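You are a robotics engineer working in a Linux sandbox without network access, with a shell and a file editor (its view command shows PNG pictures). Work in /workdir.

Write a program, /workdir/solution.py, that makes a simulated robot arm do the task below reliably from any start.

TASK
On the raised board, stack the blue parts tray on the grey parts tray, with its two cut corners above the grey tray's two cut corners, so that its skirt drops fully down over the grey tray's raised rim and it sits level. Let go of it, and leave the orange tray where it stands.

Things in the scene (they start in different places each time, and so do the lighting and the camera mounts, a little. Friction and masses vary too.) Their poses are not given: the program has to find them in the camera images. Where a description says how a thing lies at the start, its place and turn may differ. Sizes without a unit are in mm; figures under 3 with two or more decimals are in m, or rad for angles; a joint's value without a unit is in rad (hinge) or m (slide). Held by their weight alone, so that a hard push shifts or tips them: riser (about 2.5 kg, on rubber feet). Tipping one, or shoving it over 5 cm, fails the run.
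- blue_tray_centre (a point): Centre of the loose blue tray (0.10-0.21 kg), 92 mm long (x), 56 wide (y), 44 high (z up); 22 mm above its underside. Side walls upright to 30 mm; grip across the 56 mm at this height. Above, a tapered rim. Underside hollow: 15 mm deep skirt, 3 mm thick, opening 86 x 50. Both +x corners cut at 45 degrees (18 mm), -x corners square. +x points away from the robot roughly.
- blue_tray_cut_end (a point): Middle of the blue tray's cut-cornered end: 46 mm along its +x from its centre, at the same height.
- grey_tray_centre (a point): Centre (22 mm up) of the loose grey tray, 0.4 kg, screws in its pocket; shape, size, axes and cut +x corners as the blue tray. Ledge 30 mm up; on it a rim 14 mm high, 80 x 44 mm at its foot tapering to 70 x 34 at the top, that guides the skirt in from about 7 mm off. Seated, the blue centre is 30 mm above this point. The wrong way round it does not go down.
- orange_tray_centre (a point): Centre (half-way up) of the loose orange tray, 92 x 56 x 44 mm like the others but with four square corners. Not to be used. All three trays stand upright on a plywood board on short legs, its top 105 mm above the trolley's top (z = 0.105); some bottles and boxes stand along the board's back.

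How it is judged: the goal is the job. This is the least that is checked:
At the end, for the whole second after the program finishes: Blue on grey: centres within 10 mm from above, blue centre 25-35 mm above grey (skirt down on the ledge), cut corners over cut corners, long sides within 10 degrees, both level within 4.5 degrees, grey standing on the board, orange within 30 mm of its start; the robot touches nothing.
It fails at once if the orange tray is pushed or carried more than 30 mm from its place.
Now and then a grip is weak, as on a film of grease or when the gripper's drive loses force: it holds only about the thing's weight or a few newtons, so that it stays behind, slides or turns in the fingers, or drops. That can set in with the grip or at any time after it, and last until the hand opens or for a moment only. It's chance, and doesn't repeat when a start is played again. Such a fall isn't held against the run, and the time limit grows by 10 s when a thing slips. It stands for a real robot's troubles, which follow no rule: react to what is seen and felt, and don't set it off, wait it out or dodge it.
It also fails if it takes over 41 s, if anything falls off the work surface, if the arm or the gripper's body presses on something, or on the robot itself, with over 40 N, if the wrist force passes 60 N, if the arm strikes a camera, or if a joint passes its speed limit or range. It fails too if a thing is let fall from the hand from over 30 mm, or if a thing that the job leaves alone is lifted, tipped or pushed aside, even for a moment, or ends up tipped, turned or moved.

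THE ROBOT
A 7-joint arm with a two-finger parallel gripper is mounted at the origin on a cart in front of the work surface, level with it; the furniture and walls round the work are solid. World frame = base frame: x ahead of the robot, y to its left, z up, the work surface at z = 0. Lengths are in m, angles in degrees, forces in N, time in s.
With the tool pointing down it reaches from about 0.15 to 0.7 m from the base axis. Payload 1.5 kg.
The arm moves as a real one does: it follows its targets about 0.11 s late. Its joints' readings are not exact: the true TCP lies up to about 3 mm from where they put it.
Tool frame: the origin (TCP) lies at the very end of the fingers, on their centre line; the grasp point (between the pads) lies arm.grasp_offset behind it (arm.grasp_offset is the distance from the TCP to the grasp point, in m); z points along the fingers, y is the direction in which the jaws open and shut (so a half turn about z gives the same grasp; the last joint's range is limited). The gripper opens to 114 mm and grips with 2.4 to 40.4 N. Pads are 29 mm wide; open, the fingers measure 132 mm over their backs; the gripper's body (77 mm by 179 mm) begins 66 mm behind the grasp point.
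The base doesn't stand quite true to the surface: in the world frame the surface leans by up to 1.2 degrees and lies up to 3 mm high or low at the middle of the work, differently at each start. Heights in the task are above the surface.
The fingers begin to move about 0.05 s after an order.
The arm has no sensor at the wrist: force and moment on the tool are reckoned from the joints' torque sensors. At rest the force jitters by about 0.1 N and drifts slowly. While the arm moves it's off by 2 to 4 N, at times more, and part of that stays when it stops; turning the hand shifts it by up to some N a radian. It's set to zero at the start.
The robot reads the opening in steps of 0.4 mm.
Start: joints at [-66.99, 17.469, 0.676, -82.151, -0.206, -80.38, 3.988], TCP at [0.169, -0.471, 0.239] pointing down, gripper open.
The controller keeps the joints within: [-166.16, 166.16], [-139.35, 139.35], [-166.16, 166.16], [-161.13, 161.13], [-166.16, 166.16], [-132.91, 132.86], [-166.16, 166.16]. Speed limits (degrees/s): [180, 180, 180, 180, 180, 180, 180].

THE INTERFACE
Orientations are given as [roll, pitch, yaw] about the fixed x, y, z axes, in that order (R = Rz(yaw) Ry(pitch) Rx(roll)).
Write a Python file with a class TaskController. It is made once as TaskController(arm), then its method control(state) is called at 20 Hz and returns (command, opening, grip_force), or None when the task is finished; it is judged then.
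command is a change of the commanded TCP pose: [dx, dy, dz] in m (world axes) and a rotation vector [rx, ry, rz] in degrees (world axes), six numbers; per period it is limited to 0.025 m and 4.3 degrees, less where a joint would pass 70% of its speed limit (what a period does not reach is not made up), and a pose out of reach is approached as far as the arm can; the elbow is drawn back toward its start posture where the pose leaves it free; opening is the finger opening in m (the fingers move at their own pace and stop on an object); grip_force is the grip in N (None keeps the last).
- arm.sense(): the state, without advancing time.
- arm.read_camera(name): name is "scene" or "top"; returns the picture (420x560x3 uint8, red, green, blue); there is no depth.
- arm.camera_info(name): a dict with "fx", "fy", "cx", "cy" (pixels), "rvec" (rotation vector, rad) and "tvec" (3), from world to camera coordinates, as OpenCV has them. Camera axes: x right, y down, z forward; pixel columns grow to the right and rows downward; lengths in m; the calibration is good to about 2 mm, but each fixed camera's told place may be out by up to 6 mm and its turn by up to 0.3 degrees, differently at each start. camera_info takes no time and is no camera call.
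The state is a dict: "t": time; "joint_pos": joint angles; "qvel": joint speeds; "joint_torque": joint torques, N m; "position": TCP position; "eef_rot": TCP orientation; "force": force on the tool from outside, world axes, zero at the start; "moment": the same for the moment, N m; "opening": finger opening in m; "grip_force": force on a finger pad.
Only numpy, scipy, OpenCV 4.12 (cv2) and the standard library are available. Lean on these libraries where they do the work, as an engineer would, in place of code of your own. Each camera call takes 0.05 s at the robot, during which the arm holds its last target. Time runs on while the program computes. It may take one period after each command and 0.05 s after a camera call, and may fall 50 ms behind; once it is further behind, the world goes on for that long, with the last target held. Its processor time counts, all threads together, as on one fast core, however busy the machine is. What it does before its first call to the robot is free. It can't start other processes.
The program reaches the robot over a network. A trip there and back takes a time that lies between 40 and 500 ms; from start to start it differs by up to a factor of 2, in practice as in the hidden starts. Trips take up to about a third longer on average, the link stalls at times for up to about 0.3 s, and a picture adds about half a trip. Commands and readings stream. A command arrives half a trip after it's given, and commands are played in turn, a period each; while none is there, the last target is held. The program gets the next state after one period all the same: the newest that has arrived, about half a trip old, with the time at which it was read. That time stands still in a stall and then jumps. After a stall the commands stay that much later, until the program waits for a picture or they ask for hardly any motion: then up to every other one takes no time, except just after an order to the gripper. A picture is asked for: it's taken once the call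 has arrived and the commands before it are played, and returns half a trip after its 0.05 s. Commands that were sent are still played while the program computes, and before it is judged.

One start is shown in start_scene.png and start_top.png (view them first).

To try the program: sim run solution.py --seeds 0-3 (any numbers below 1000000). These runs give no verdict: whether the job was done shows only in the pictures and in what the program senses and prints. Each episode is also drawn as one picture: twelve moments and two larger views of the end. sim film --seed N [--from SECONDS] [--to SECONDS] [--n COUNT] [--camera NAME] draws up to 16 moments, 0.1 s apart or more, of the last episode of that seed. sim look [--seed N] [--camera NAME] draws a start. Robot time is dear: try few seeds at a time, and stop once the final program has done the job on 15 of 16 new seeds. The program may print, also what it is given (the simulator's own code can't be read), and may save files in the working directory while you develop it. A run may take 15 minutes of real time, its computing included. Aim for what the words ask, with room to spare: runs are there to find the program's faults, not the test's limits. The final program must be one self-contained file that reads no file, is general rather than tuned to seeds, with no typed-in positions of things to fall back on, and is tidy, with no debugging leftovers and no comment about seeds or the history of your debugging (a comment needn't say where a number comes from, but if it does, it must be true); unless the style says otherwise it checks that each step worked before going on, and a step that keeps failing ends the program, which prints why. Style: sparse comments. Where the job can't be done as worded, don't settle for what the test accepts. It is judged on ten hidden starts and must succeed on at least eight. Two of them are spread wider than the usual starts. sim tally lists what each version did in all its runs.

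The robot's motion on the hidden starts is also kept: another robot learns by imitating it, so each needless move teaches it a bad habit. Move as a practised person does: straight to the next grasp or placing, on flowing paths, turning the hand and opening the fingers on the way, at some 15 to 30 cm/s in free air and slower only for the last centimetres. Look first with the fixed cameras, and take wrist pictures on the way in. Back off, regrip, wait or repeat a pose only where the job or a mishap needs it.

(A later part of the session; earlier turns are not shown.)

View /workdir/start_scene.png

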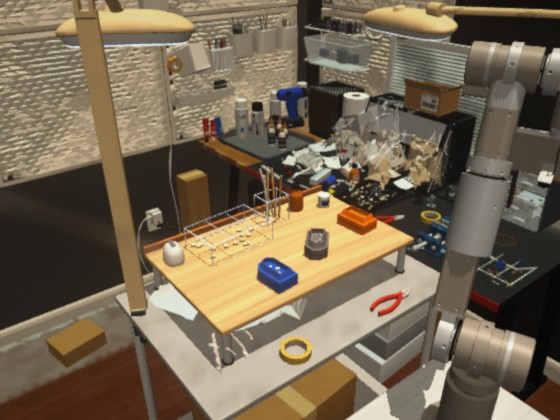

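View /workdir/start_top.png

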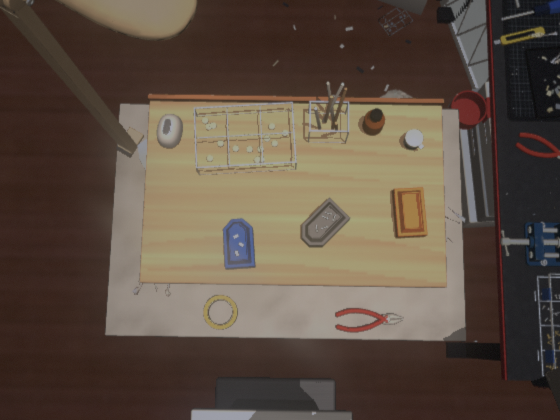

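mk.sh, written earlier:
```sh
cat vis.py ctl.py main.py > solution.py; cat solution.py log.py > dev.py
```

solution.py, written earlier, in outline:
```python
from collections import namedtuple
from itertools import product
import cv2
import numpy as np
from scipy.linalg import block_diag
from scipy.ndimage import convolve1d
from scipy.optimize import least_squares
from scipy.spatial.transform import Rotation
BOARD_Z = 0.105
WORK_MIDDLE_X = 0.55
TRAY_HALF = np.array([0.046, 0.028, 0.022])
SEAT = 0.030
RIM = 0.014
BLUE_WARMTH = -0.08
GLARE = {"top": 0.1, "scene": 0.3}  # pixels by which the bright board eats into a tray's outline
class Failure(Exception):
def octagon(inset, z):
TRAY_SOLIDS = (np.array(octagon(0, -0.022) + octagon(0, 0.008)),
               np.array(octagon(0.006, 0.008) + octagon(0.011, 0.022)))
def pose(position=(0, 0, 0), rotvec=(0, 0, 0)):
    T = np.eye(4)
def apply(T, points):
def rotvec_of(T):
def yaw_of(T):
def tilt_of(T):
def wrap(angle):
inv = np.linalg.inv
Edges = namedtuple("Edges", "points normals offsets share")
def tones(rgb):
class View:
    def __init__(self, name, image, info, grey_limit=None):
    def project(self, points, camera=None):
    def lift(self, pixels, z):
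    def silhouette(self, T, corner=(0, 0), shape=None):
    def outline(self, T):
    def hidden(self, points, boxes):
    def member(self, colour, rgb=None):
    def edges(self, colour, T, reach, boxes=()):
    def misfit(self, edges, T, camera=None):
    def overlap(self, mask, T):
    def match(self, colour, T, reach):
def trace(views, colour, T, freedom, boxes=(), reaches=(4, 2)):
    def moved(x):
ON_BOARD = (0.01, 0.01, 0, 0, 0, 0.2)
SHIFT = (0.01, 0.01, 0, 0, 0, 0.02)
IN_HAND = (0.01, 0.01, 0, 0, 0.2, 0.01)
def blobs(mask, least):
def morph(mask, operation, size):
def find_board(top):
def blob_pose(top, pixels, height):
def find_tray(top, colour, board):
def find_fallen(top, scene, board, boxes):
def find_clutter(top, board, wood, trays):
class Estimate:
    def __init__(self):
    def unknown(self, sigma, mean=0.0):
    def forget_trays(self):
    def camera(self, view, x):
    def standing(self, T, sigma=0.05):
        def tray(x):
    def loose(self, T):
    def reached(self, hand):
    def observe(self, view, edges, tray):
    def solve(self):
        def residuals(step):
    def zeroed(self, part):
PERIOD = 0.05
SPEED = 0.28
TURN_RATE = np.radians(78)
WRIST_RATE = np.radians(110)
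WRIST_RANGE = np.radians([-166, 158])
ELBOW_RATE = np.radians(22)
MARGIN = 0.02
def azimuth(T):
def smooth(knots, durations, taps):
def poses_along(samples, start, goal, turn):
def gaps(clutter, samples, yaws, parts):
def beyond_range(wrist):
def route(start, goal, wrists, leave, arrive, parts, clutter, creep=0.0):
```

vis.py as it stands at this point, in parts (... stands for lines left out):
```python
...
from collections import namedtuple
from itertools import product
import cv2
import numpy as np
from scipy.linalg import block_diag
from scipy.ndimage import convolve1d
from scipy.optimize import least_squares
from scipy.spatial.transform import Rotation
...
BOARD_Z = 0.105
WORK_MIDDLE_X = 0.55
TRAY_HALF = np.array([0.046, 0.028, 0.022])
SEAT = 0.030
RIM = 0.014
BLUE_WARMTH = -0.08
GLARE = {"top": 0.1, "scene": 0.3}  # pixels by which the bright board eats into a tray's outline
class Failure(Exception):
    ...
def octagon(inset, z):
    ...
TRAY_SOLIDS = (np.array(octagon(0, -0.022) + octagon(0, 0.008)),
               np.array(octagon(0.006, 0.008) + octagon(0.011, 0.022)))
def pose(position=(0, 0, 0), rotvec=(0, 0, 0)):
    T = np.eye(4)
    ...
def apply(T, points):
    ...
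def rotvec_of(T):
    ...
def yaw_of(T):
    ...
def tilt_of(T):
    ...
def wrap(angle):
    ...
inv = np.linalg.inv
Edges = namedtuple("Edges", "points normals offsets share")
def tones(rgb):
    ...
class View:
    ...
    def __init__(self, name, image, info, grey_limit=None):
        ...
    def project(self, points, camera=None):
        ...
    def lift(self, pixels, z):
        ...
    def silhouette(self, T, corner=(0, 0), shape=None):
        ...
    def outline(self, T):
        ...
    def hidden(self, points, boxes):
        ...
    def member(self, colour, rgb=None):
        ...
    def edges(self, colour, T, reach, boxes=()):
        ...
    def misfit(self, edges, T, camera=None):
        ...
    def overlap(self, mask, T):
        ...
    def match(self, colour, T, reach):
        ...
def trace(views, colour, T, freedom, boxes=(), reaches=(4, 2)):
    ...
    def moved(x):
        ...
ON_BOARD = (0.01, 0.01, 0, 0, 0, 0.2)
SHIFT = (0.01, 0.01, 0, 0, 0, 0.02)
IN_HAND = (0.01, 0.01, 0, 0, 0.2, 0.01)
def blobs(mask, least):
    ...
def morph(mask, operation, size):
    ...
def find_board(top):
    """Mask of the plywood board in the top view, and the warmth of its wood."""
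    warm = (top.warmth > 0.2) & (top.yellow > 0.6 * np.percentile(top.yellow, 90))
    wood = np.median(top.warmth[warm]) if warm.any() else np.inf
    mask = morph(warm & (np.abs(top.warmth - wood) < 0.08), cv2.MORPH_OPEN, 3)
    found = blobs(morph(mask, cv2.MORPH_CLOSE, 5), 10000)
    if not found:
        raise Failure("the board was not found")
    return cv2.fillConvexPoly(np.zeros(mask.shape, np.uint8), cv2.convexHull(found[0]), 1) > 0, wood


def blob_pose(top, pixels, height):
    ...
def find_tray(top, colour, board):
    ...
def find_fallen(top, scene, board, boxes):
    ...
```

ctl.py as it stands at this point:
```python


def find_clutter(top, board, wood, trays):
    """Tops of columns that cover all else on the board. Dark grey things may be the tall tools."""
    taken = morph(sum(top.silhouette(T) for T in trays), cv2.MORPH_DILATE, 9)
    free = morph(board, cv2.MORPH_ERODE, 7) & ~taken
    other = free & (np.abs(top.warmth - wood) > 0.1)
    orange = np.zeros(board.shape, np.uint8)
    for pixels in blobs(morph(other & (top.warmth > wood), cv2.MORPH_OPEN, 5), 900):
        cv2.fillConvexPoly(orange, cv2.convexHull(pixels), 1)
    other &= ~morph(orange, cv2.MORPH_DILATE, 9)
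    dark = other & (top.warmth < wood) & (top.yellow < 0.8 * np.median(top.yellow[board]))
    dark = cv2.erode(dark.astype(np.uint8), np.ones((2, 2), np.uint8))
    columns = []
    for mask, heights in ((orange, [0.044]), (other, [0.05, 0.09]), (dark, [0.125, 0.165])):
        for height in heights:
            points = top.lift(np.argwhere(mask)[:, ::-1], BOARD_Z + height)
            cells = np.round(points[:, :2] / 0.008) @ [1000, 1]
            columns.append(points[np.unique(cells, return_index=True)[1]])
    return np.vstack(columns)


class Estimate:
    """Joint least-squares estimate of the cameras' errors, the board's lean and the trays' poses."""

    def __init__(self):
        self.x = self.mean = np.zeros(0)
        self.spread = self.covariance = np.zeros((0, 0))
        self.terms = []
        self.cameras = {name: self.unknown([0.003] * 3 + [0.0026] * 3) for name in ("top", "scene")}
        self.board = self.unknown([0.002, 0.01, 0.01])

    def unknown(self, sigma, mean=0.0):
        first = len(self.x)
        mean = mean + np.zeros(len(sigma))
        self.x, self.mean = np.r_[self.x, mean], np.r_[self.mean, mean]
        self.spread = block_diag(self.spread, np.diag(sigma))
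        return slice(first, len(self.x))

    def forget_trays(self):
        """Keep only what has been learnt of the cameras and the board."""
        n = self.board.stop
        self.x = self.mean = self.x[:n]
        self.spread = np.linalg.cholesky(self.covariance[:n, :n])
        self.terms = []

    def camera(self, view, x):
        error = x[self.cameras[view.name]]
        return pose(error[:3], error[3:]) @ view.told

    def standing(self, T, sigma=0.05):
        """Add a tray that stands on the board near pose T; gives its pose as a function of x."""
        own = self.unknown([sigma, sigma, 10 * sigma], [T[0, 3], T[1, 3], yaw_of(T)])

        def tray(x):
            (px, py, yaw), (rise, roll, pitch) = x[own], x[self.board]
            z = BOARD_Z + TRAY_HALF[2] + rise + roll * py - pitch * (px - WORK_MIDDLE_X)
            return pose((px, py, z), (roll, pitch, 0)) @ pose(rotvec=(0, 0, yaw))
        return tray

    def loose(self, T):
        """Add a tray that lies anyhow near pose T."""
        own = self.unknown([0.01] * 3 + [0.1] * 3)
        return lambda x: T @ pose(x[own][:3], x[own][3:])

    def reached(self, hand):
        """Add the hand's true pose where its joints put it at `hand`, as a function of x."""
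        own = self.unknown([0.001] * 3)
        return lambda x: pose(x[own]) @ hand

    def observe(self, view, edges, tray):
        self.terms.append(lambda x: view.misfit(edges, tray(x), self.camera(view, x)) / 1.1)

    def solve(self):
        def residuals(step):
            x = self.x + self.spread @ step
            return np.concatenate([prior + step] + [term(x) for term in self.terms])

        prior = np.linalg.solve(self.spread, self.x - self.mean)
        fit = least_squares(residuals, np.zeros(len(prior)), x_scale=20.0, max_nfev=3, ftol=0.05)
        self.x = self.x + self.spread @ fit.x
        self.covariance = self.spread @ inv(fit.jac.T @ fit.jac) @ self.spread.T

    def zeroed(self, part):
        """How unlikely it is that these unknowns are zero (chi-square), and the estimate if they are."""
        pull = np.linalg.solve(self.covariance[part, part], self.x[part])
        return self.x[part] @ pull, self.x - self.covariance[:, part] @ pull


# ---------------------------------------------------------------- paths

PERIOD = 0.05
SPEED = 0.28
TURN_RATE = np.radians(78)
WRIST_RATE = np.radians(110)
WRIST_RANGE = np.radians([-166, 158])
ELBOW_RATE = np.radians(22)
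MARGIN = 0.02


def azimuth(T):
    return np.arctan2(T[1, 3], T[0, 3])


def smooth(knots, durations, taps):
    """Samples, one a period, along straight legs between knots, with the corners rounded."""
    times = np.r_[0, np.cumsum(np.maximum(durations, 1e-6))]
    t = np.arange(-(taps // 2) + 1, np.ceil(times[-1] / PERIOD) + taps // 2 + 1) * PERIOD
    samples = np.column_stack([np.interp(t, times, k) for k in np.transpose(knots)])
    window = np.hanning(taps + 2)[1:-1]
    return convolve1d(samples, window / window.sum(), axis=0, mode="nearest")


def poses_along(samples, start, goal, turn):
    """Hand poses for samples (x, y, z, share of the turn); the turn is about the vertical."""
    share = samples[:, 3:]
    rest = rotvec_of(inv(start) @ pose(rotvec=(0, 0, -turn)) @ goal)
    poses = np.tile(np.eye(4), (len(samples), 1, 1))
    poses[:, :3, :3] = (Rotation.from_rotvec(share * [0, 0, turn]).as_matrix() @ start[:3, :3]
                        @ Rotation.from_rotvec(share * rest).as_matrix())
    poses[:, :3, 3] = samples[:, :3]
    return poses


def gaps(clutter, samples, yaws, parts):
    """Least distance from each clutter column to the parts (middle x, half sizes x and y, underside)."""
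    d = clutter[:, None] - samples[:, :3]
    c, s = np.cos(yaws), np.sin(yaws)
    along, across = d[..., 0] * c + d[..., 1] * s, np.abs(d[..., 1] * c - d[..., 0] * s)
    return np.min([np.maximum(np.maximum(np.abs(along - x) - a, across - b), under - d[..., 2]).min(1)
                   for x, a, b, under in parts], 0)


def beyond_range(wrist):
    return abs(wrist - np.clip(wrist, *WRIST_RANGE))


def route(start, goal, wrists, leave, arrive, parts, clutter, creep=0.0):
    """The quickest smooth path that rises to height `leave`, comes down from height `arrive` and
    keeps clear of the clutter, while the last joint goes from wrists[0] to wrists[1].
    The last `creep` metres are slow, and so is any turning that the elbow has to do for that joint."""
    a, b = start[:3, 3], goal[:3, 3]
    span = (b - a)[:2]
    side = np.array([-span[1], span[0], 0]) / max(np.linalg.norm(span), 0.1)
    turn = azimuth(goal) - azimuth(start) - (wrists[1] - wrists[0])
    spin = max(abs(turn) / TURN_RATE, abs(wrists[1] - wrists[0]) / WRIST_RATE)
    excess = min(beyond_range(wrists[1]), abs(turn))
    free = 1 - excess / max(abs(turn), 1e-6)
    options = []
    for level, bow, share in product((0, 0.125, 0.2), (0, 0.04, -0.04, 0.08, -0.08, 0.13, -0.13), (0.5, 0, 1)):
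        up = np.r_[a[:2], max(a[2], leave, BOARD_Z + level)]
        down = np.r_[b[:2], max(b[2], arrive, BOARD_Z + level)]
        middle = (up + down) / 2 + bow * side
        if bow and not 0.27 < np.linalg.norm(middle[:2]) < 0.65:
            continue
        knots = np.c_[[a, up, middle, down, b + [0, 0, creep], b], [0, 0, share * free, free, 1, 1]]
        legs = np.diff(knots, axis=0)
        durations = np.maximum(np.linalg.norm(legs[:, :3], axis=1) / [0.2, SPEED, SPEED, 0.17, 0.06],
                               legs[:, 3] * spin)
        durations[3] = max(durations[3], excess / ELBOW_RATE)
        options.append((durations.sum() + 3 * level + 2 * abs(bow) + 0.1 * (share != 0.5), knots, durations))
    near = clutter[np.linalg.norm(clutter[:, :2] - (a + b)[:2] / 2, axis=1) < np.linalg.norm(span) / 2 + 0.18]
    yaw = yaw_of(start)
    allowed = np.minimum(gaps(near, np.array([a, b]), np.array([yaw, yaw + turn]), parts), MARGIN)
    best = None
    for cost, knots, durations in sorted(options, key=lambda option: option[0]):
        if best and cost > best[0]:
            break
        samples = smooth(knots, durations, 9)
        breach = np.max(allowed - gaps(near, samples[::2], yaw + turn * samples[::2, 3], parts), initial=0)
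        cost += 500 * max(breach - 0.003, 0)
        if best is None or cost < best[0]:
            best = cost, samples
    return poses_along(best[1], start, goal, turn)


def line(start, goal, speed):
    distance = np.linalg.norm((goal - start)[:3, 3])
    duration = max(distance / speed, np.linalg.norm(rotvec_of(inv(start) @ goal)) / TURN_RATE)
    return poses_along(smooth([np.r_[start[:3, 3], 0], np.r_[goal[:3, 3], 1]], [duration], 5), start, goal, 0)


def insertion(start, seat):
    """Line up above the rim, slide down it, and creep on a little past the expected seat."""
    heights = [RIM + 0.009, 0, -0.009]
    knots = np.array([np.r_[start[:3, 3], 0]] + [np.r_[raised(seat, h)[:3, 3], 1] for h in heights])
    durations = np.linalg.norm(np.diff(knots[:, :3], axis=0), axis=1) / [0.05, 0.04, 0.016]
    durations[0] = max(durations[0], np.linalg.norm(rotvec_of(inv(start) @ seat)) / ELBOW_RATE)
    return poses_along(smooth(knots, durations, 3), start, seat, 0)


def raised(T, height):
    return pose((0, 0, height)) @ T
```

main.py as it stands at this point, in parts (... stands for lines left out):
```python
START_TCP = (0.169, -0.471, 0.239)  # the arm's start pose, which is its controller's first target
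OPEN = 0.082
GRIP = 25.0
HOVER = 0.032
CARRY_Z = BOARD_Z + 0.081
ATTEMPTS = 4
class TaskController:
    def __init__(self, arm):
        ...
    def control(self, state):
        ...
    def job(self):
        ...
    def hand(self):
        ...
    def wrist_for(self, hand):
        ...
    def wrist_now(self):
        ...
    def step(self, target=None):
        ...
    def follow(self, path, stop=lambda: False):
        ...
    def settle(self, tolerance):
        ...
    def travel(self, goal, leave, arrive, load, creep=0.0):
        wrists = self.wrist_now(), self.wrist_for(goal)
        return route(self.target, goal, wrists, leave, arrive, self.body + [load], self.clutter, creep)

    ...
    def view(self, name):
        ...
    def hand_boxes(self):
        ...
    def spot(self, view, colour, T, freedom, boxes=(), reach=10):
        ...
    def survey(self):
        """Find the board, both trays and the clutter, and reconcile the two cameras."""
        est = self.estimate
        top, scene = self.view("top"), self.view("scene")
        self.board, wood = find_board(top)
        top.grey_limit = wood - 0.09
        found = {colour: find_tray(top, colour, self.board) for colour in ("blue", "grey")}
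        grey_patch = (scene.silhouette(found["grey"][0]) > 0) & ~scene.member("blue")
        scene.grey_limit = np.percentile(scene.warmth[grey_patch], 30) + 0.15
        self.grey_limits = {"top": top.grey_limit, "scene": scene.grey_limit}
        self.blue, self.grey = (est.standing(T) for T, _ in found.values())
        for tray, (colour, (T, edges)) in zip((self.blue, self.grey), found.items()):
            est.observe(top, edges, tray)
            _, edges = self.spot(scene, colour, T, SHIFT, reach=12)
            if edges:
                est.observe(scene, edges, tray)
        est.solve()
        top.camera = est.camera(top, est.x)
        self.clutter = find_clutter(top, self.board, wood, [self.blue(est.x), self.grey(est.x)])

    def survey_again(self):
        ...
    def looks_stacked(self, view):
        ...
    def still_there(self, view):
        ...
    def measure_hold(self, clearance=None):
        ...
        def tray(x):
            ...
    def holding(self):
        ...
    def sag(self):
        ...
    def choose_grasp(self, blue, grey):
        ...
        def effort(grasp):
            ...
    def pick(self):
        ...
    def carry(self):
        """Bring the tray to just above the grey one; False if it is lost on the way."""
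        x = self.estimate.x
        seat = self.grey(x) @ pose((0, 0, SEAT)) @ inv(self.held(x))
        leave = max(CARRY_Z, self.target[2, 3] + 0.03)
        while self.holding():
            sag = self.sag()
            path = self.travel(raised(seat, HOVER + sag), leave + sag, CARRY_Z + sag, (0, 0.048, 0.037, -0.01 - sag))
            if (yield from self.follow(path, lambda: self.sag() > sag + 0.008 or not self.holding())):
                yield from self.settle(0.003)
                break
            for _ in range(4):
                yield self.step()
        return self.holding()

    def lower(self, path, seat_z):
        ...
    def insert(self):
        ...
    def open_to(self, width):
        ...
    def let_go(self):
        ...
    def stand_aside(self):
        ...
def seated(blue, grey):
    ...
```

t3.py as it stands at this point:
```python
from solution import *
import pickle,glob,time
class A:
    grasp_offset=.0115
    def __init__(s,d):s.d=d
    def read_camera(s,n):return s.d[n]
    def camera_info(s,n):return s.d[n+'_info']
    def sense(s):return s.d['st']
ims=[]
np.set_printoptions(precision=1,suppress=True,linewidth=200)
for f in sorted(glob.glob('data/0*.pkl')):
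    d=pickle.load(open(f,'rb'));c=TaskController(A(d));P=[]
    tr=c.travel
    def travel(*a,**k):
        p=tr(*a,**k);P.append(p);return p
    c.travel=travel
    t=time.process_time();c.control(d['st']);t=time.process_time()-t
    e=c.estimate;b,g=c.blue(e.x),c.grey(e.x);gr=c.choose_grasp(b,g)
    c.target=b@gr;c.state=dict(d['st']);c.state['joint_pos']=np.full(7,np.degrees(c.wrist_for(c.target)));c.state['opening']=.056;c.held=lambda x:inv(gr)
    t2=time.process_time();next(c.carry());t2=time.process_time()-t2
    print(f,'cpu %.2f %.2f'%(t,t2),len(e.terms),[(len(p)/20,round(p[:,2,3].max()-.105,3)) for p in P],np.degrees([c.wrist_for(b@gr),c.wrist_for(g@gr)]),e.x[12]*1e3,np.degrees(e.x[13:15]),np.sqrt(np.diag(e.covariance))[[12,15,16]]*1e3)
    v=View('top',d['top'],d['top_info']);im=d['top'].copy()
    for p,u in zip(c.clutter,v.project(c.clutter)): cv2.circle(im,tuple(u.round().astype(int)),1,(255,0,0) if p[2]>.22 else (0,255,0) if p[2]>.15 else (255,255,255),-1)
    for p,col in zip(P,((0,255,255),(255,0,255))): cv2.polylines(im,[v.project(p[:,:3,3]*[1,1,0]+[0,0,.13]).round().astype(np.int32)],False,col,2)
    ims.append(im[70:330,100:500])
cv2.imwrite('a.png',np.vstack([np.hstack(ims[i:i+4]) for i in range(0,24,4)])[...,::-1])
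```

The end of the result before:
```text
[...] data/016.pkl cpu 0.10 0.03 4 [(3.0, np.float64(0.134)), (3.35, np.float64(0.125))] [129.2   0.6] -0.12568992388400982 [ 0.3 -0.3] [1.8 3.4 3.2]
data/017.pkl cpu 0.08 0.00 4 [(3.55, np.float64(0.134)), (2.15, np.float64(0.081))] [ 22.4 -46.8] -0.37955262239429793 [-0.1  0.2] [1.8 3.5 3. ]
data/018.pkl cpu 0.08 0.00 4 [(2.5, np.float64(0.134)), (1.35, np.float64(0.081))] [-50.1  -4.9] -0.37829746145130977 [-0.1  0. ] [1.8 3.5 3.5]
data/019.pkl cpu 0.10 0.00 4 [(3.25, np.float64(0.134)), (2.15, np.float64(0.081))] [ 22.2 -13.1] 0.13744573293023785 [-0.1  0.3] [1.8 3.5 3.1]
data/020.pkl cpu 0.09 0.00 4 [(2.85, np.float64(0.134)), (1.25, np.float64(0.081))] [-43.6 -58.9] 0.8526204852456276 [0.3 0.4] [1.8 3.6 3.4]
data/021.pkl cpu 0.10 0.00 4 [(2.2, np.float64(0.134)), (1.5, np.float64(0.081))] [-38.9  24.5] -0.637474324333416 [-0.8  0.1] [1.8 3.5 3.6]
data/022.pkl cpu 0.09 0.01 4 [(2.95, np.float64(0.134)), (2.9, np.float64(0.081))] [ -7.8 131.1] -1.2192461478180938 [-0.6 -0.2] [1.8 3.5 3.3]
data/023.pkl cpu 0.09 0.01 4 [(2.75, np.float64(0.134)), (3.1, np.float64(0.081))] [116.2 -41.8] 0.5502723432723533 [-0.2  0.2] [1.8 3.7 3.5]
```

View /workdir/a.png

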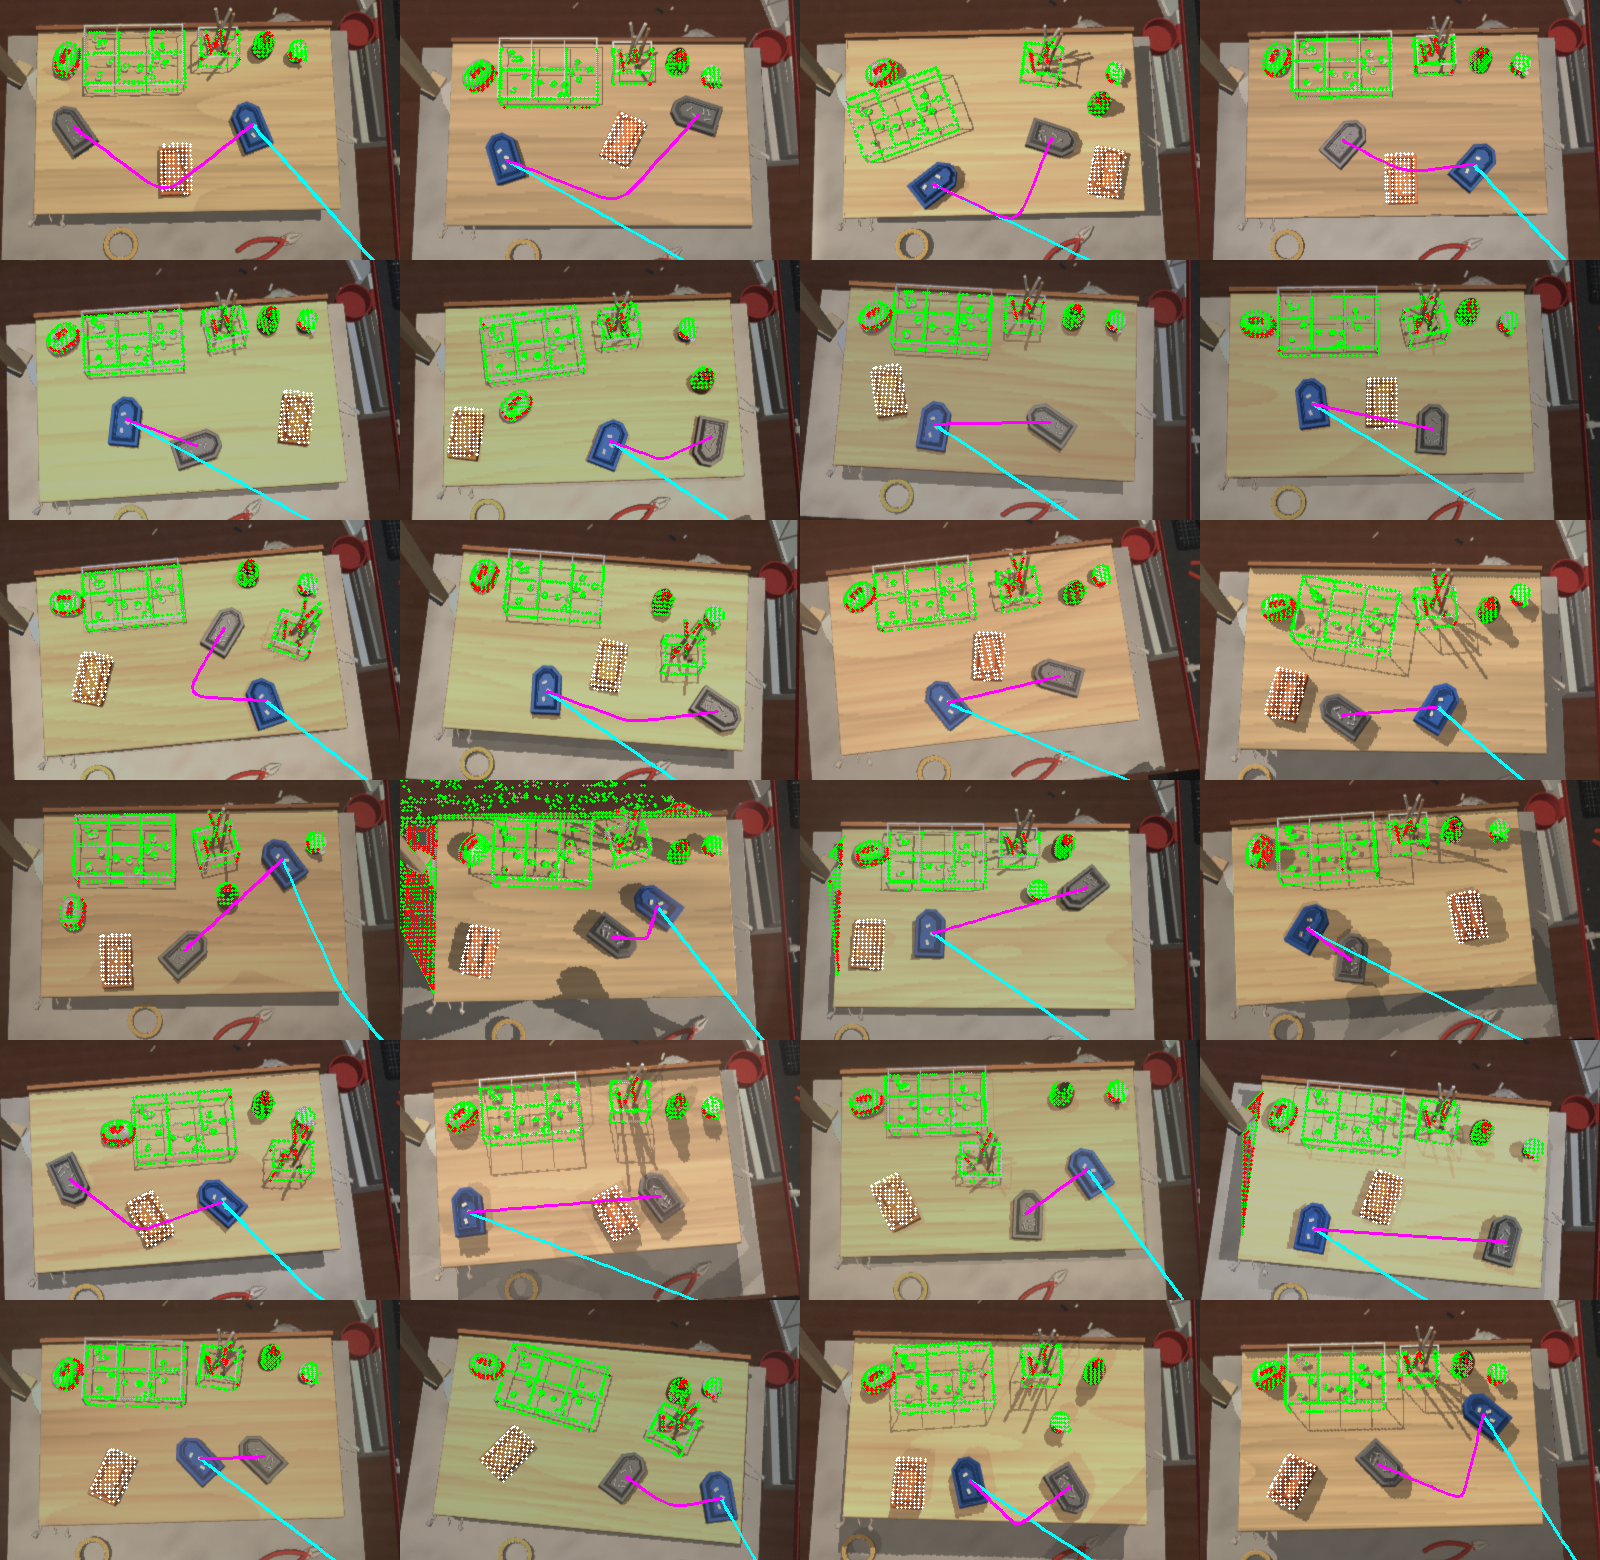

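```bash
cd /workdir; cat > t4.py <<'E'
from solution import *
import pickle
out=[]
for k,(x0,y0) in ((9,(130,90)),(16,(130,90))):
    d=pickle.load(open('data/%03d.pkl'%k,'rb'))
    top,sc=[View(n,d[n],d[n+'_info']) for n in('top','scene')]
    b,w=find_board(top);top.grey_limit=w-.09
    T,_=find_tray(top,'blue',b);sh=sc.project(sc.match('blue',T,12)[1][None,:3,3])-sc.project(T[None,:3,3])
    o=morph(b,cv2.MORPH_ERODE,5)&(top.warmth<w-.1)
    r=[]
    for h in (.055,.08,.16):
        im=cv2.resize(d['scene'][150:290,150:380],None,fx=3,fy=3,interpolation=cv2.INTER_CUBIC)
        for u in sc.project(top.lift(np.argwhere(o)[::2,::-1],.105+h))+sh: cv2.circle(im,tuple(((u-[150,150])*3+1).round().astype(int)),0,(0,160,255),-1)
        r.append(im)
    out.append(np.hstack(r))
cv2.imwrite('a.png',np.vstack(out)[...,::-1])
E
python3 t4.py
```

View /workdir/a.png

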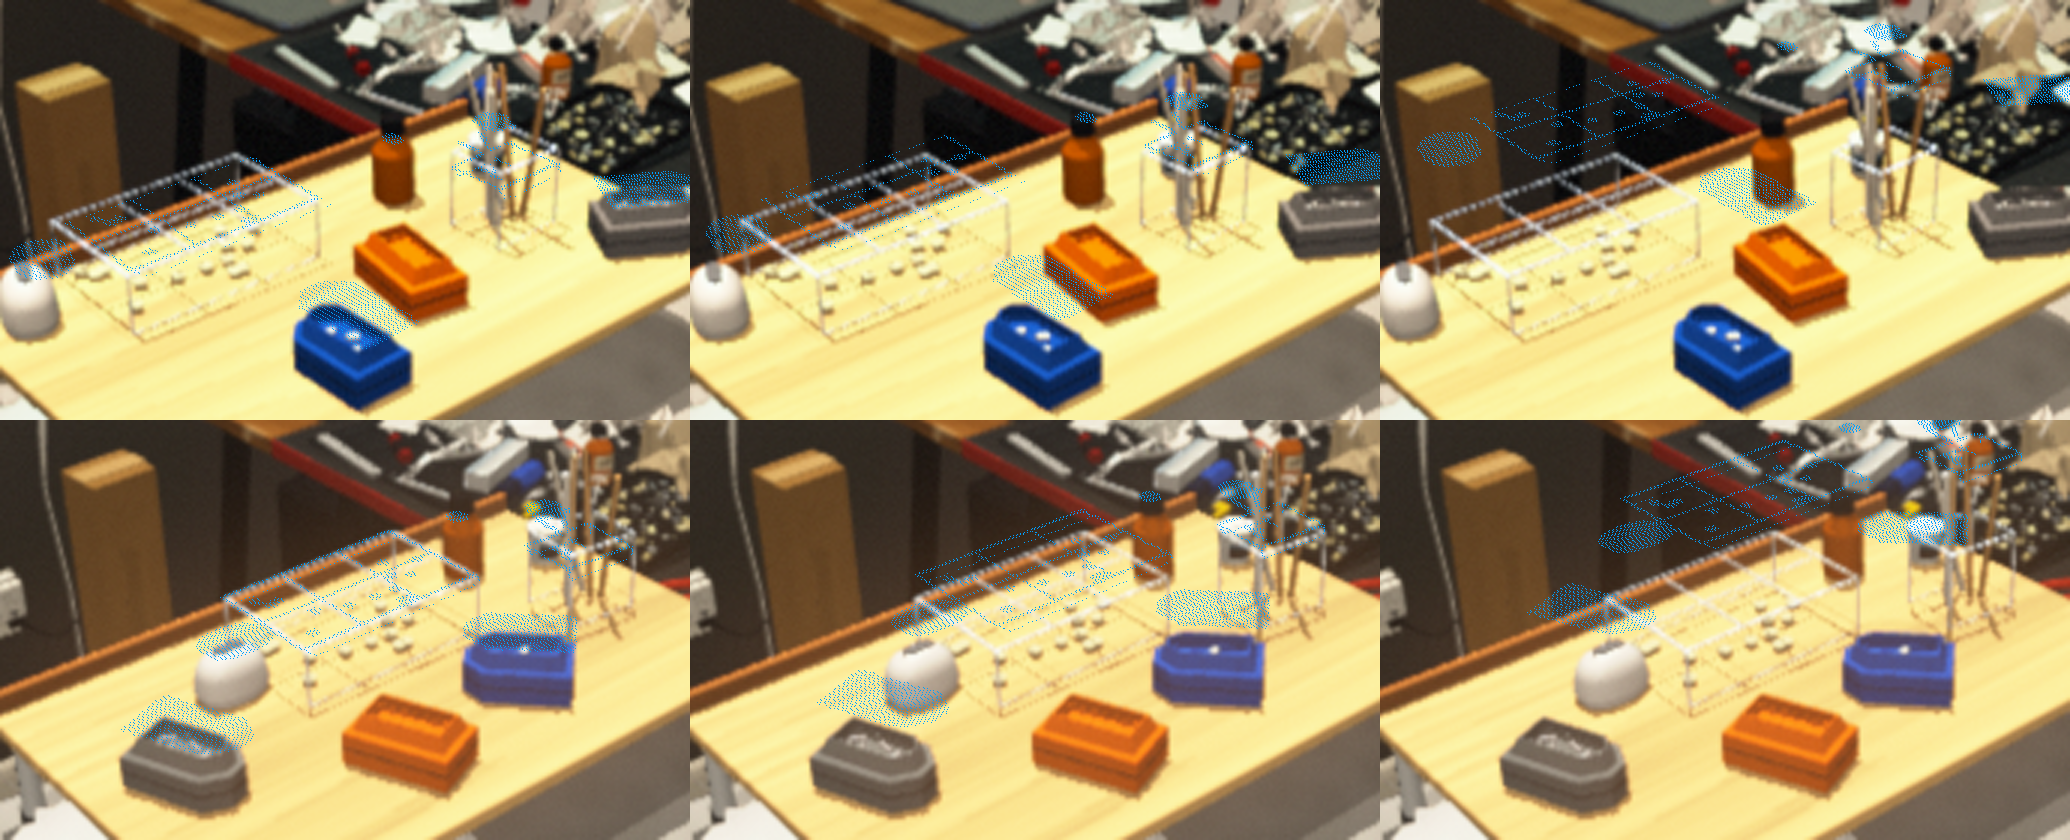

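```bash
cd /workdir; python3 - <<'E'
s=open('vis.py').read()
s=s.replace('''    found = blobs(morph(mask, cv2.MORPH_CLOSE, 5), 10000)
''','''    outlines, _ = cv2.findContours(morph(mask, cv2.MORPH_CLOSE, 7).astype(np.uint8),
                                   cv2.RETR_EXTERNAL, cv2.CHAIN_APPROX_SIMPLE)
    filled = cv2.drawContours(np.zeros(mask.shape, np.uint8), outlines, -1, 1, cv2.FILLED)
    found = blobs(cv2.morphologyEx(filled, cv2.MORPH_OPEN, np.ones((35, 35), np.uint8)), 10000)
''')
open('vis.py','w').write(s)
s=open('ctl.py').read()
a=s.index('def find_clutter');b=s.index('class Estimate')
s=s[:a]+'''def find_clutter(top, board, wood, trays):
    """Tops of columns that cover everything else on the board, with a height for each kind of thing."""
    taken = morph(sum(top.silhouette(T) for T in trays), cv2.MORPH_DILATE, 9)
    other = morph(board, cv2.MORPH_ERODE, 7) & ~taken & (np.abs(top.warmth - wood) > 0.08)
    warm = morph(other & (top.warmth > wood + 0.12), cv2.MORPH_OPEN, 5)
    orange = np.zeros(board.shape, np.uint8)
    for pixels in blobs(warm, 900):
        cv2.fillConvexPoly(orange, cv2.convexHull(pixels), 1)
    other &= ~morph(orange, cv2.MORPH_DILATE, 9)
    bottle = other & morph(warm & other, cv2.MORPH_DILATE, 15)
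    solid = morph(morph(other, cv2.MORPH_OPEN, 13), cv2.MORPH_DILATE, 7)
    dark = other & ~solid & ~bottle & (top.yellow < 0.9 * np.median(top.yellow[board]))
    tools = np.zeros(board.shape, np.uint8)
    for pixels in blobs(morph(dark & (top.warmth < wood), cv2.MORPH_OPEN, 3), 12):
        tools[pixels[:, 1], pixels[:, 0]] = 1
    reach = cv2.distanceTransform(1 - tools, cv2.DIST_L2, 3)
    columns = []
    for mask, heights in ((orange, [0.044]), (other, [0.055]), (bottle | other & (reach < 30), [0.08]),
                          (dark & (reach < 12), [0.115, 0.15])):
        for height in heights:
            points = top.lift(np.argwhere(mask)[:, ::-1], BOARD_Z + height)
            cells = np.round(points[:, :2] / 0.008) @ [1000, 1]
            columns.append(points[np.unique(cells, return_index=True)[1]])
    return np.vstack(columns)


'''+s[b:]
a=s.index('def route(');b=s.index('    near = clutter')
s=s[:a]+'''def route(start, goal, wrists, leave, arrive, parts, clutter, creep=0.0, within=None):
    """The quickest smooth path that rises to height `leave`, comes down from height `arrive` and
    keeps clear of the clutter, while the last joint goes from wrists[0] to wrists[1].
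    Detours stay inside the polygon `within`. The last `creep` metres are slow, and so is any
    turning that the elbow has to do for the last joint."""
    a, b = start[:3, 3], goal[:3, 3]
    span = (b - a)[:2]
    side = np.array([-span[1], span[0], 0]) / max(np.linalg.norm(span), 0.1)
    turn = azimuth(goal) - azimuth(start) - (wrists[1] - wrists[0])
    spin = max(abs(turn) / TURN_RATE, abs(wrists[1] - wrists[0]) / WRIST_RATE)
    excess = min(beyond_range(wrists[1]), abs(turn))
    free = 1 - excess / max(abs(turn), 1e-6)
    s = np.linspace(0, 1, 7)[:, None]
    speeds = np.r_[0.2, [SPEED] * 6, 0.17, 0.06]
    timings = (s, np.minimum(2 * s, 1), np.maximum(2 * s - 1, 0))
    options = []
    for level, bow, timing in product((0, 0.11, 0.18), (0, 0.03, -0.03, 0.06, -0.06, 0.1, -0.1), range(3)):
        up = np.r_[a[:2], max(a[2], leave, BOARD_Z + level)]
        down = np.r_[b[:2], max(b[2], arrive, BOARD_Z + level)]
        across = up + s * (down - up) + 4 * s * (1 - s) * bow * side
        if bow and not 0.27 < np.linalg.norm(across[3, :2]) < 0.65:
            continue
        if bow and within is not None and cv2.pointPolygonTest(within, tuple(across[3, :2]), True) < 0.045:
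            continue
        knots = np.vstack([np.r_[a, 0], np.c_[across, free * timings[timing]], np.r_[b + [0, 0, creep], 1], np.r_[b, 1]])
        legs = np.diff(knots, axis=0)
        durations = np.maximum(np.linalg.norm(legs[:, :3], axis=1) / speeds, legs[:, 3] * spin)
        durations[-2] = max(durations[-2], excess / ELBOW_RATE)
        options.append((durations.sum() + 3 * level + 3 * abs(bow) + 0.1 * bool(timing), knots, durations))
'''+s[b:]
s=s.replace("MARGIN = 0.02","MARGIN = 0.018")
open('ctl.py','w').write(s)
s=open('main.py').read()
s=s.replace("creep=0.0):","creep=0.0, within=None):").replace("self.clutter, creep)","self.clutter, creep, within)")
s=s.replace('''            path = self.travel(raised(seat, HOVER + sag), leave + sag, CARRY_Z + sag, (0, 0.048, 0.037, -0.01 - sag))
''','''            path = self.travel(raised(seat, HOVER + sag), leave + sag, CARRY_Z + sag,
                               (0, 0.048, 0.037, -0.01 - sag), within=self.board_outline)
''').replace('''        self.clutter = find''','''        corners = cv2.convexHull(cv2.findNonZero(self.board.astype(np.uint8)))[:, 0]
        self.board_outline = top.lift(corners, BOARD_Z)[:, :2].astype(np.float32)
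        self.clutter = find''')
open('main.py','w').write(s)
t=open('t3.py').read()
t=t.replace("p[2]>.22 else (0,255,0) if p[2]>.15","p[2]>.2 else (0,0,255) if p[2]>.17 else (0,255,0) if p[2]>.15").replace("round(p[:,2,3].max()-.105,3)","int(p[:,2,3].max()*1e3-105)").replace(",e.x[12]*1e3,np.degrees(e.x[13:15]),np.sqrt(np.diag(e.covariance))[[12,15,16]]*1e3","")
open('t3.py','w').write(t)
E
sh mk.sh;OMP_NUM_THREADS=1 python3 t3.py
```

View /workdir/a.png

```text
data/000.pkl cpu 0.10 0.01 4 [(2.7, 133), (2.05, 81)] [-32.2 -11.7]
data/001.pkl cpu 0.09 0.01 4 [(3.45, 133), (2.25, 81)] [  1.1 -88.3]
data/002.pkl cpu 0.09 0.01 4 [(3.15, 133), (2.05, 110)] [66.7 98. ]
data/003.pkl cpu 0.09 0.00 4 [(2.45, 133), (1.75, 81)] [25.2 51.9]
data/004.pkl cpu 0.09 0.00 4 [(3.3, 133), (1.7, 81)] [22.2 74. ]
data/005.pkl cpu 0.08 0.00 4 [(3.8, 133), (3.05, 81)] [-161.6  -12. ]
data/006.pkl cpu 0.09 0.00 4 [(3.1, 133), (1.65, 81)] [ 16.8 -72.1]
data/007.pkl cpu 0.09 0.00 4 [(3.3, 133), (1.7, 81)] [ 6.6 -7.1]
data/008.pkl cpu 0.09 0.01 4 [(2.4, 133), (1.8, 81)] [-30.3  30. ]
data/009.pkl cpu 0.09 0.01 4 [(3.1, 133), (2.7, 110)] [ 9.2 94.4]
data/010.pkl cpu 0.10 0.00 4 [(3.05, 133), (1.65, 81)] [-23.  -83.4]
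data/011.pkl cpu 0.09 0.00 4 [(2.55, 133), (1.95, 81)] [ 20.5 -44.6]
data/012.pkl cpu 0.09 0.01 4 [(2.85, 133), (2.05, 81)] [-48.3  49.6]
data/013.pkl cpu 0.09 0.01 4 [(2.65, 133), (3.1, 81)] [-65.8 121.6]
data/014.pkl cpu 0.09 0.01 4 [(3.25, 133), (2.5, 81)] [  13.1 -145.3]
data/015.pkl cpu 0.09 0.00 4 [(3.35, 133), (1.2, 80)] [50.1 18.1]
data/016.pkl cpu 0.10 0.00 4 [(2.9, 133), (2.85, 81)] [129.2   0.6]
data/017.pkl cpu 0.09 0.00 4 [(3.55, 133), (2.15, 81)] [ 22.4 -46.8]
data/018.pkl cpu 0.09 0.00 4 [(2.5, 133), (1.35, 81)] [-50.1  -4.9]
data/019.pkl cpu 0.10 0.00 4 [(3.25, 133), (2.15, 81)] [ 22.2 -13.1]
data/020.pkl cpu 0.10 0.00 4 [(2.85, 133), (1.25, 80)] [-43.6 -58.9]
data/021.pkl cpu 0.09 0.00 4 [(2.2, 133), (1.5, 81)] [-38.9  24.5]
data/022.pkl cpu 0.10 0.00 4 [(2.95, 133), (2.9, 81)] [ -7.8 131.1]
data/023.pkl cpu 0.10 0.01 4 [(2.75, 133), (3.1, 81)] [116.2 -41.8]
```

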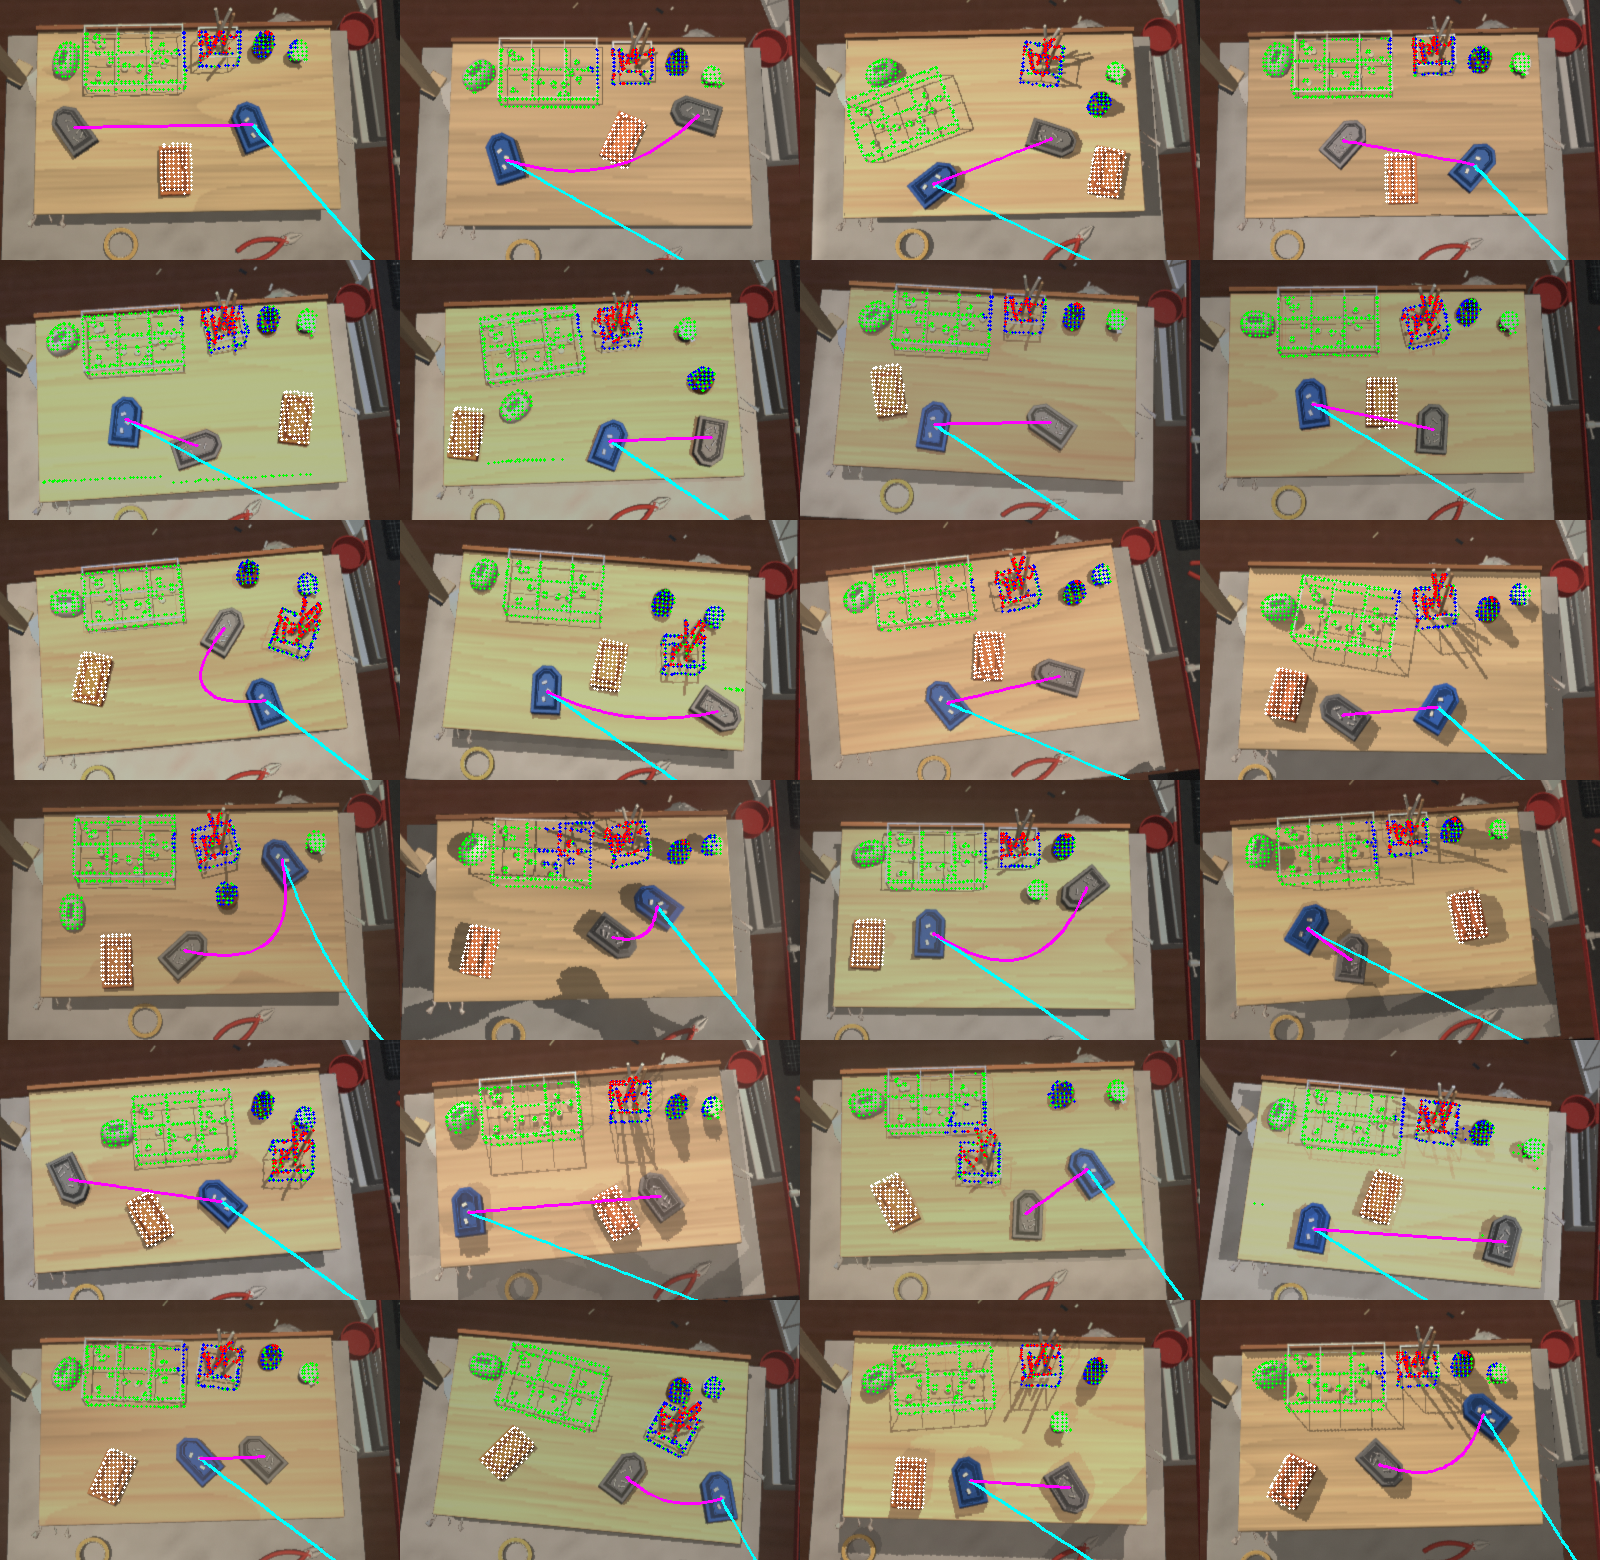

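```bash
cd /workdir; python3 - <<'E'
s=open('ctl.py').read()
s=s.replace("& (np.abs(top.warmth - wood) > 0.08)\n    warm = morph(other & (top.warmth > wood + 0.12)","& (np.abs(top.warmth - wood - 0.025) > 0.105)\n    warm = morph(other & (top.warmth > wood)")
s=s.replace("product((0, 0.11, 0.18),","product((0, 0.093, 0.11, 0.18),")
s=s.replace("options.append((durations.sum() + 3 * level + 3 * abs(bow) + 0.1 * bool(timing), knots, durations))","cost = durations.sum() + 3 * (up[2] + down[2] + abs(bow)) + 0.1 * bool(timing)\n        options.append((cost, knots, durations))")
open('ctl.py','w').write(s)
s=open('log.py').read()
s+='''
    def say(s,*a): print('%.2f'%s.state['t'],*a)
    def spot(s,v,c,T,*a,**k):
        r=super().spot(v,c,T,*a,**k); s.log.setdefault('spots',[]).append((len(s.log['pics'])-1,v.name,c,r[0],r[1] and tuple(r[1]),v.camera))
        if s.state['t']>1 and (r[1] is None or r[1].share<.8): s.say('spot',c,r[1] and (round(r[1].share,2),len(r[1].points)))
        return r
    def measure_hold(s,*a,**k):
        r=super().measure_hold(*a,**k); e=s.estimate; n=len(e.x)
        s.say('hold',a,k,'corr',(r-s.hand())[:3,3]*1e3,np.degrees(rotvec_of(r@inv(s.hand()))),'slip',e.x[-3:]*[1e3,1e3,57],'chi %.1f %.1f'%(e.zeroed(slice(n-3,n-1))[0],e.zeroed(slice(n-1,n))[0]))
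        return r
    def lower(s,path,z):
        f=s.state['force'].copy(); yield from super().lower(path,z)
        s.say('contact dz %.1f'%((s.state['position'][2]-z)*1e3),'F',s.state['force']-f,'xy',(s.hand()-s.target)[:2,3]*1e3)
    def pick(s):
        r=yield from super().pick(); s.say('pick',r,'op %.1f F %.1f q7 %.0f'%(s.state['opening']*1e3,s.state['grip_force'],s.state['joint_pos'][6]),'at',s.state['position']*1e3); return r
    def carry(s):
        r=yield from super().carry(); s.say('carry',r,'op %.1f F %.1f q7 %.0f'%(s.state['opening']*1e3,s.state['grip_force'],s.state['joint_pos'][6]),'at',s.state['position']*1e3); return r
    def survey_again(s):
        try: return super().survey_again()
        finally: b=s.blue(s.estimate.x); s.say('again',b[:3,3]*1e3,'tilt %.0f'%np.degrees(tilt_of(b)))
    def still_there(s,v):
        r=super().still_there(v); s.say('still_there',r); return r
np.set_printoptions(precision=1,suppress=True,linewidth=200)
_s=seated
def seated(b,g):
    o=inv(g@pose((0,0,SEAT)))@b; r=_s(b,g); print('   seated',r,o[:3,3]*1e3,np.degrees(rotvec_of(o))); return r
'''
open('log.py','w').write(s)
E
sh mk.sh; sim run dev.py --seeds 8,9,17,21,38,45 | grep -v drawn
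```

```text
seed 8: ran (9.12 s, 0.2 s of it while the program computed)
  peaks (forces smoothed over 0.04 s; joint_speed as a share of its limit): {'wrist_N': 7.13, 'joint_speed': 0.53}
  printed:
    3.86 pick True op 56.0 F 25.0 q7 -26 at [ 454.2 -175.1  114.7]
    5.56 carry True op 56.0 F 25.0 q7 32 at [ 602.3 -110.2  178. ]
    5.70 hold () {} corr [ -0.9  -1.4 -33.5] [ 0.2 -0.1  0.2] slip [ 0.4  0.8 -1.6] chi 0.0 0.0
    6.80 contact dz -0.2 F [ 1.1 -1.3  6.7] xy [-0.5  0.4]
       seated True [0.8 1.  0. ] [-0.2 -0.3  0.1]
    runs/002.pkl
seed 9: ran (10.35 s, 0.19 s of it while the program computed)
  peaks (forces smoothed over 0.04 s; joint_speed as a share of its limit): {'wrist_N': 10.11, 'joint_speed': 0.29}
  printed:
    4.03 pick True op 56.0 F 25.0 q7 16 at [478.7  59.3 112. ]
    6.88 carry True op 56.0 F 25.0 q7 90 at [ 468.  -267.2  177.1]
    7.00 hold () {} corr [ -4.6  -3.7 -31.7] [-0.3 -0.1 -0. ] slip [-2.6  0.4  0.5] chi 0.5 0.0
    8.10 contact dz 1.6 F [ 1.1 -0.6  7.3] xy [-0.5  0.4]
       seated True [-1.3  0.6 -0. ] [ 3.4 -0.5 -1. ]
    runs/004.pkl
seed 17: ran (18.28 s, 0.37 s of it while the program computed)
  peaks (forces smoothed over 0.04 s; joint_speed as a share of its limit): {'wrist_N': 21.83, 'joint_speed': 0.52}
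  printed:
    3.74 spot blue (np.float64(0.67), 22)
    3.74 pick True op 56.0 F 25.0 q7 -42 at [ 634.4 -209.3  113.4]
    4.80 carry False op 0.4 F 0.0 q7 -42 at [ 620.6 -210.9  193.4]
    5.96 spot blue None
    5.96 spot blue (np.float64(0.74), 42)
    5.96 still_there False
       seated False [248.7   1.  -28.8] [-7.3 -9.  82.4]
    8.09 again [ 637.1 -206.5  127.5] tilt 10
    12.22 spot blue (np.float64(0.67), 18)
    12.22 pick True op 57.8 F 24.5 q7 -43 at [ 635.7 -208.6  119.4]
    14.47 carry True op 57.8 F 24.4 q7 48 at [468.8 -21.9 184.3]
    14.62 spot blue (np.float64(0.74), 26)
    14.62 spot blue (np.float64(0.76), 25)
    14.62 spot blue (np.float64(0.78), 28)
    14.62 spot blue None
    14.62 spot blue (np.float64(0.76), 26)
    14.62 spot blue (np.float64(0.62), 26)
    14.62 spot blue (np.float64(0.77), 30)
    14.62 hold () {} corr [ -0.7  -4.6 -32.2] [0.5 0.5 0.2] slip [-1.   0.  -1.2] chi 0.1 0.1
    15.70 contact dz 4.4 F [-0.7  1.5  9.7] xy [-0.6  0.4]
    16.95 spot grey (np.float64(0.71), 30)
       seated True [1.1 1.1 0. ] [-0.5 -1.4  0.4]
    runs/007.pkl
seed 21: ran (10.89 s, 0.19 s of it while the program computed)
  peaks (forces smoothed over 0.04 s; joint_speed as a share of its limit): {'wrist_N': 9.92, 'joint_speed': 0.55}
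  printed:
    4.22 pick True op 56.0 F 25.0 q7 20 at [537.2  70.3 114.3]
    7.03 carry True op 56.0 F 25.0 q7 -138 at [ 633.2 -233.4  178.2]
    7.19 spot blue None
    7.19 spot blue None
    7.19 hold () {} corr [ -7.1   3.7 -34.2] [-0.1  0.3  0.1] slip [-0.4  5.3  4.9] chi 1.5 0.3
    8.45 contact dz 1.4 F [-2.   1.5 10.9] xy [ 0.3 -0.5]
    9.56 spot grey (np.float64(0.74), 23)
       seated True [-3.  -0.4  0. ] [ 2.2  2.9 -1.1]
    runs/003.pkl
seed 38: ran (8.46 s, 0.13 s of it while the program computed)
  peaks (forces smoothed over 0.04 s; joint_speed as a share of its limit): {'wrist_N': 5.49, 'joint_speed': 0.55}
  printed:
    3.19 pick True op 56.0 F 25.0 q7 -33 at [ 469.6 -278.2  116.8]
    4.84 carry True op 56.0 F 25.0 q7 27 at [493.1 -94.6 176.9]
    5.00 hold () {} corr [  1.1  -1.4 -31. ] [ 0.4 -0.1  0.4] slip [ 1.1 -2.  -1.1] chi 0.2 0.0
    6.06 contact dz -0.6 F [0.6 0.5 5.3] xy [-0.4  0.3]
       seated True [-1.4 -1.1  0. ] [ 0.4  0.5 -0.1]
    runs/005.pkl
seed 45: ran (10.58 s, 0.13 s of it while the program computed)
  peaks (forces smoothed over 0.04 s; joint_speed as a share of its limit): {'wrist_N': 9.55, 'joint_speed': 0.4}
  printed:
    3.96 pick True op 56.0 F 24.9 q7 117 at [ 608.4 -227.6  115.3]
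    7.07 carry True op 56.0 F 24.9 q7 -34 at [515.3 -20.9 178.2]
    7.21 hold () {} corr [ -4.9  -3.7 -31.9] [0.2 0.2 0.2] slip [-4.   1.  -0.4] chi 1.4 0.1
    8.31 contact dz 0.9 F [-0.4 -0.1  6.4] xy [-0.6  0.9]
       seated True [ 1.6 -0.2  0. ] [0.1 0.1 0.9]
    runs/006.pkl
6 run
```

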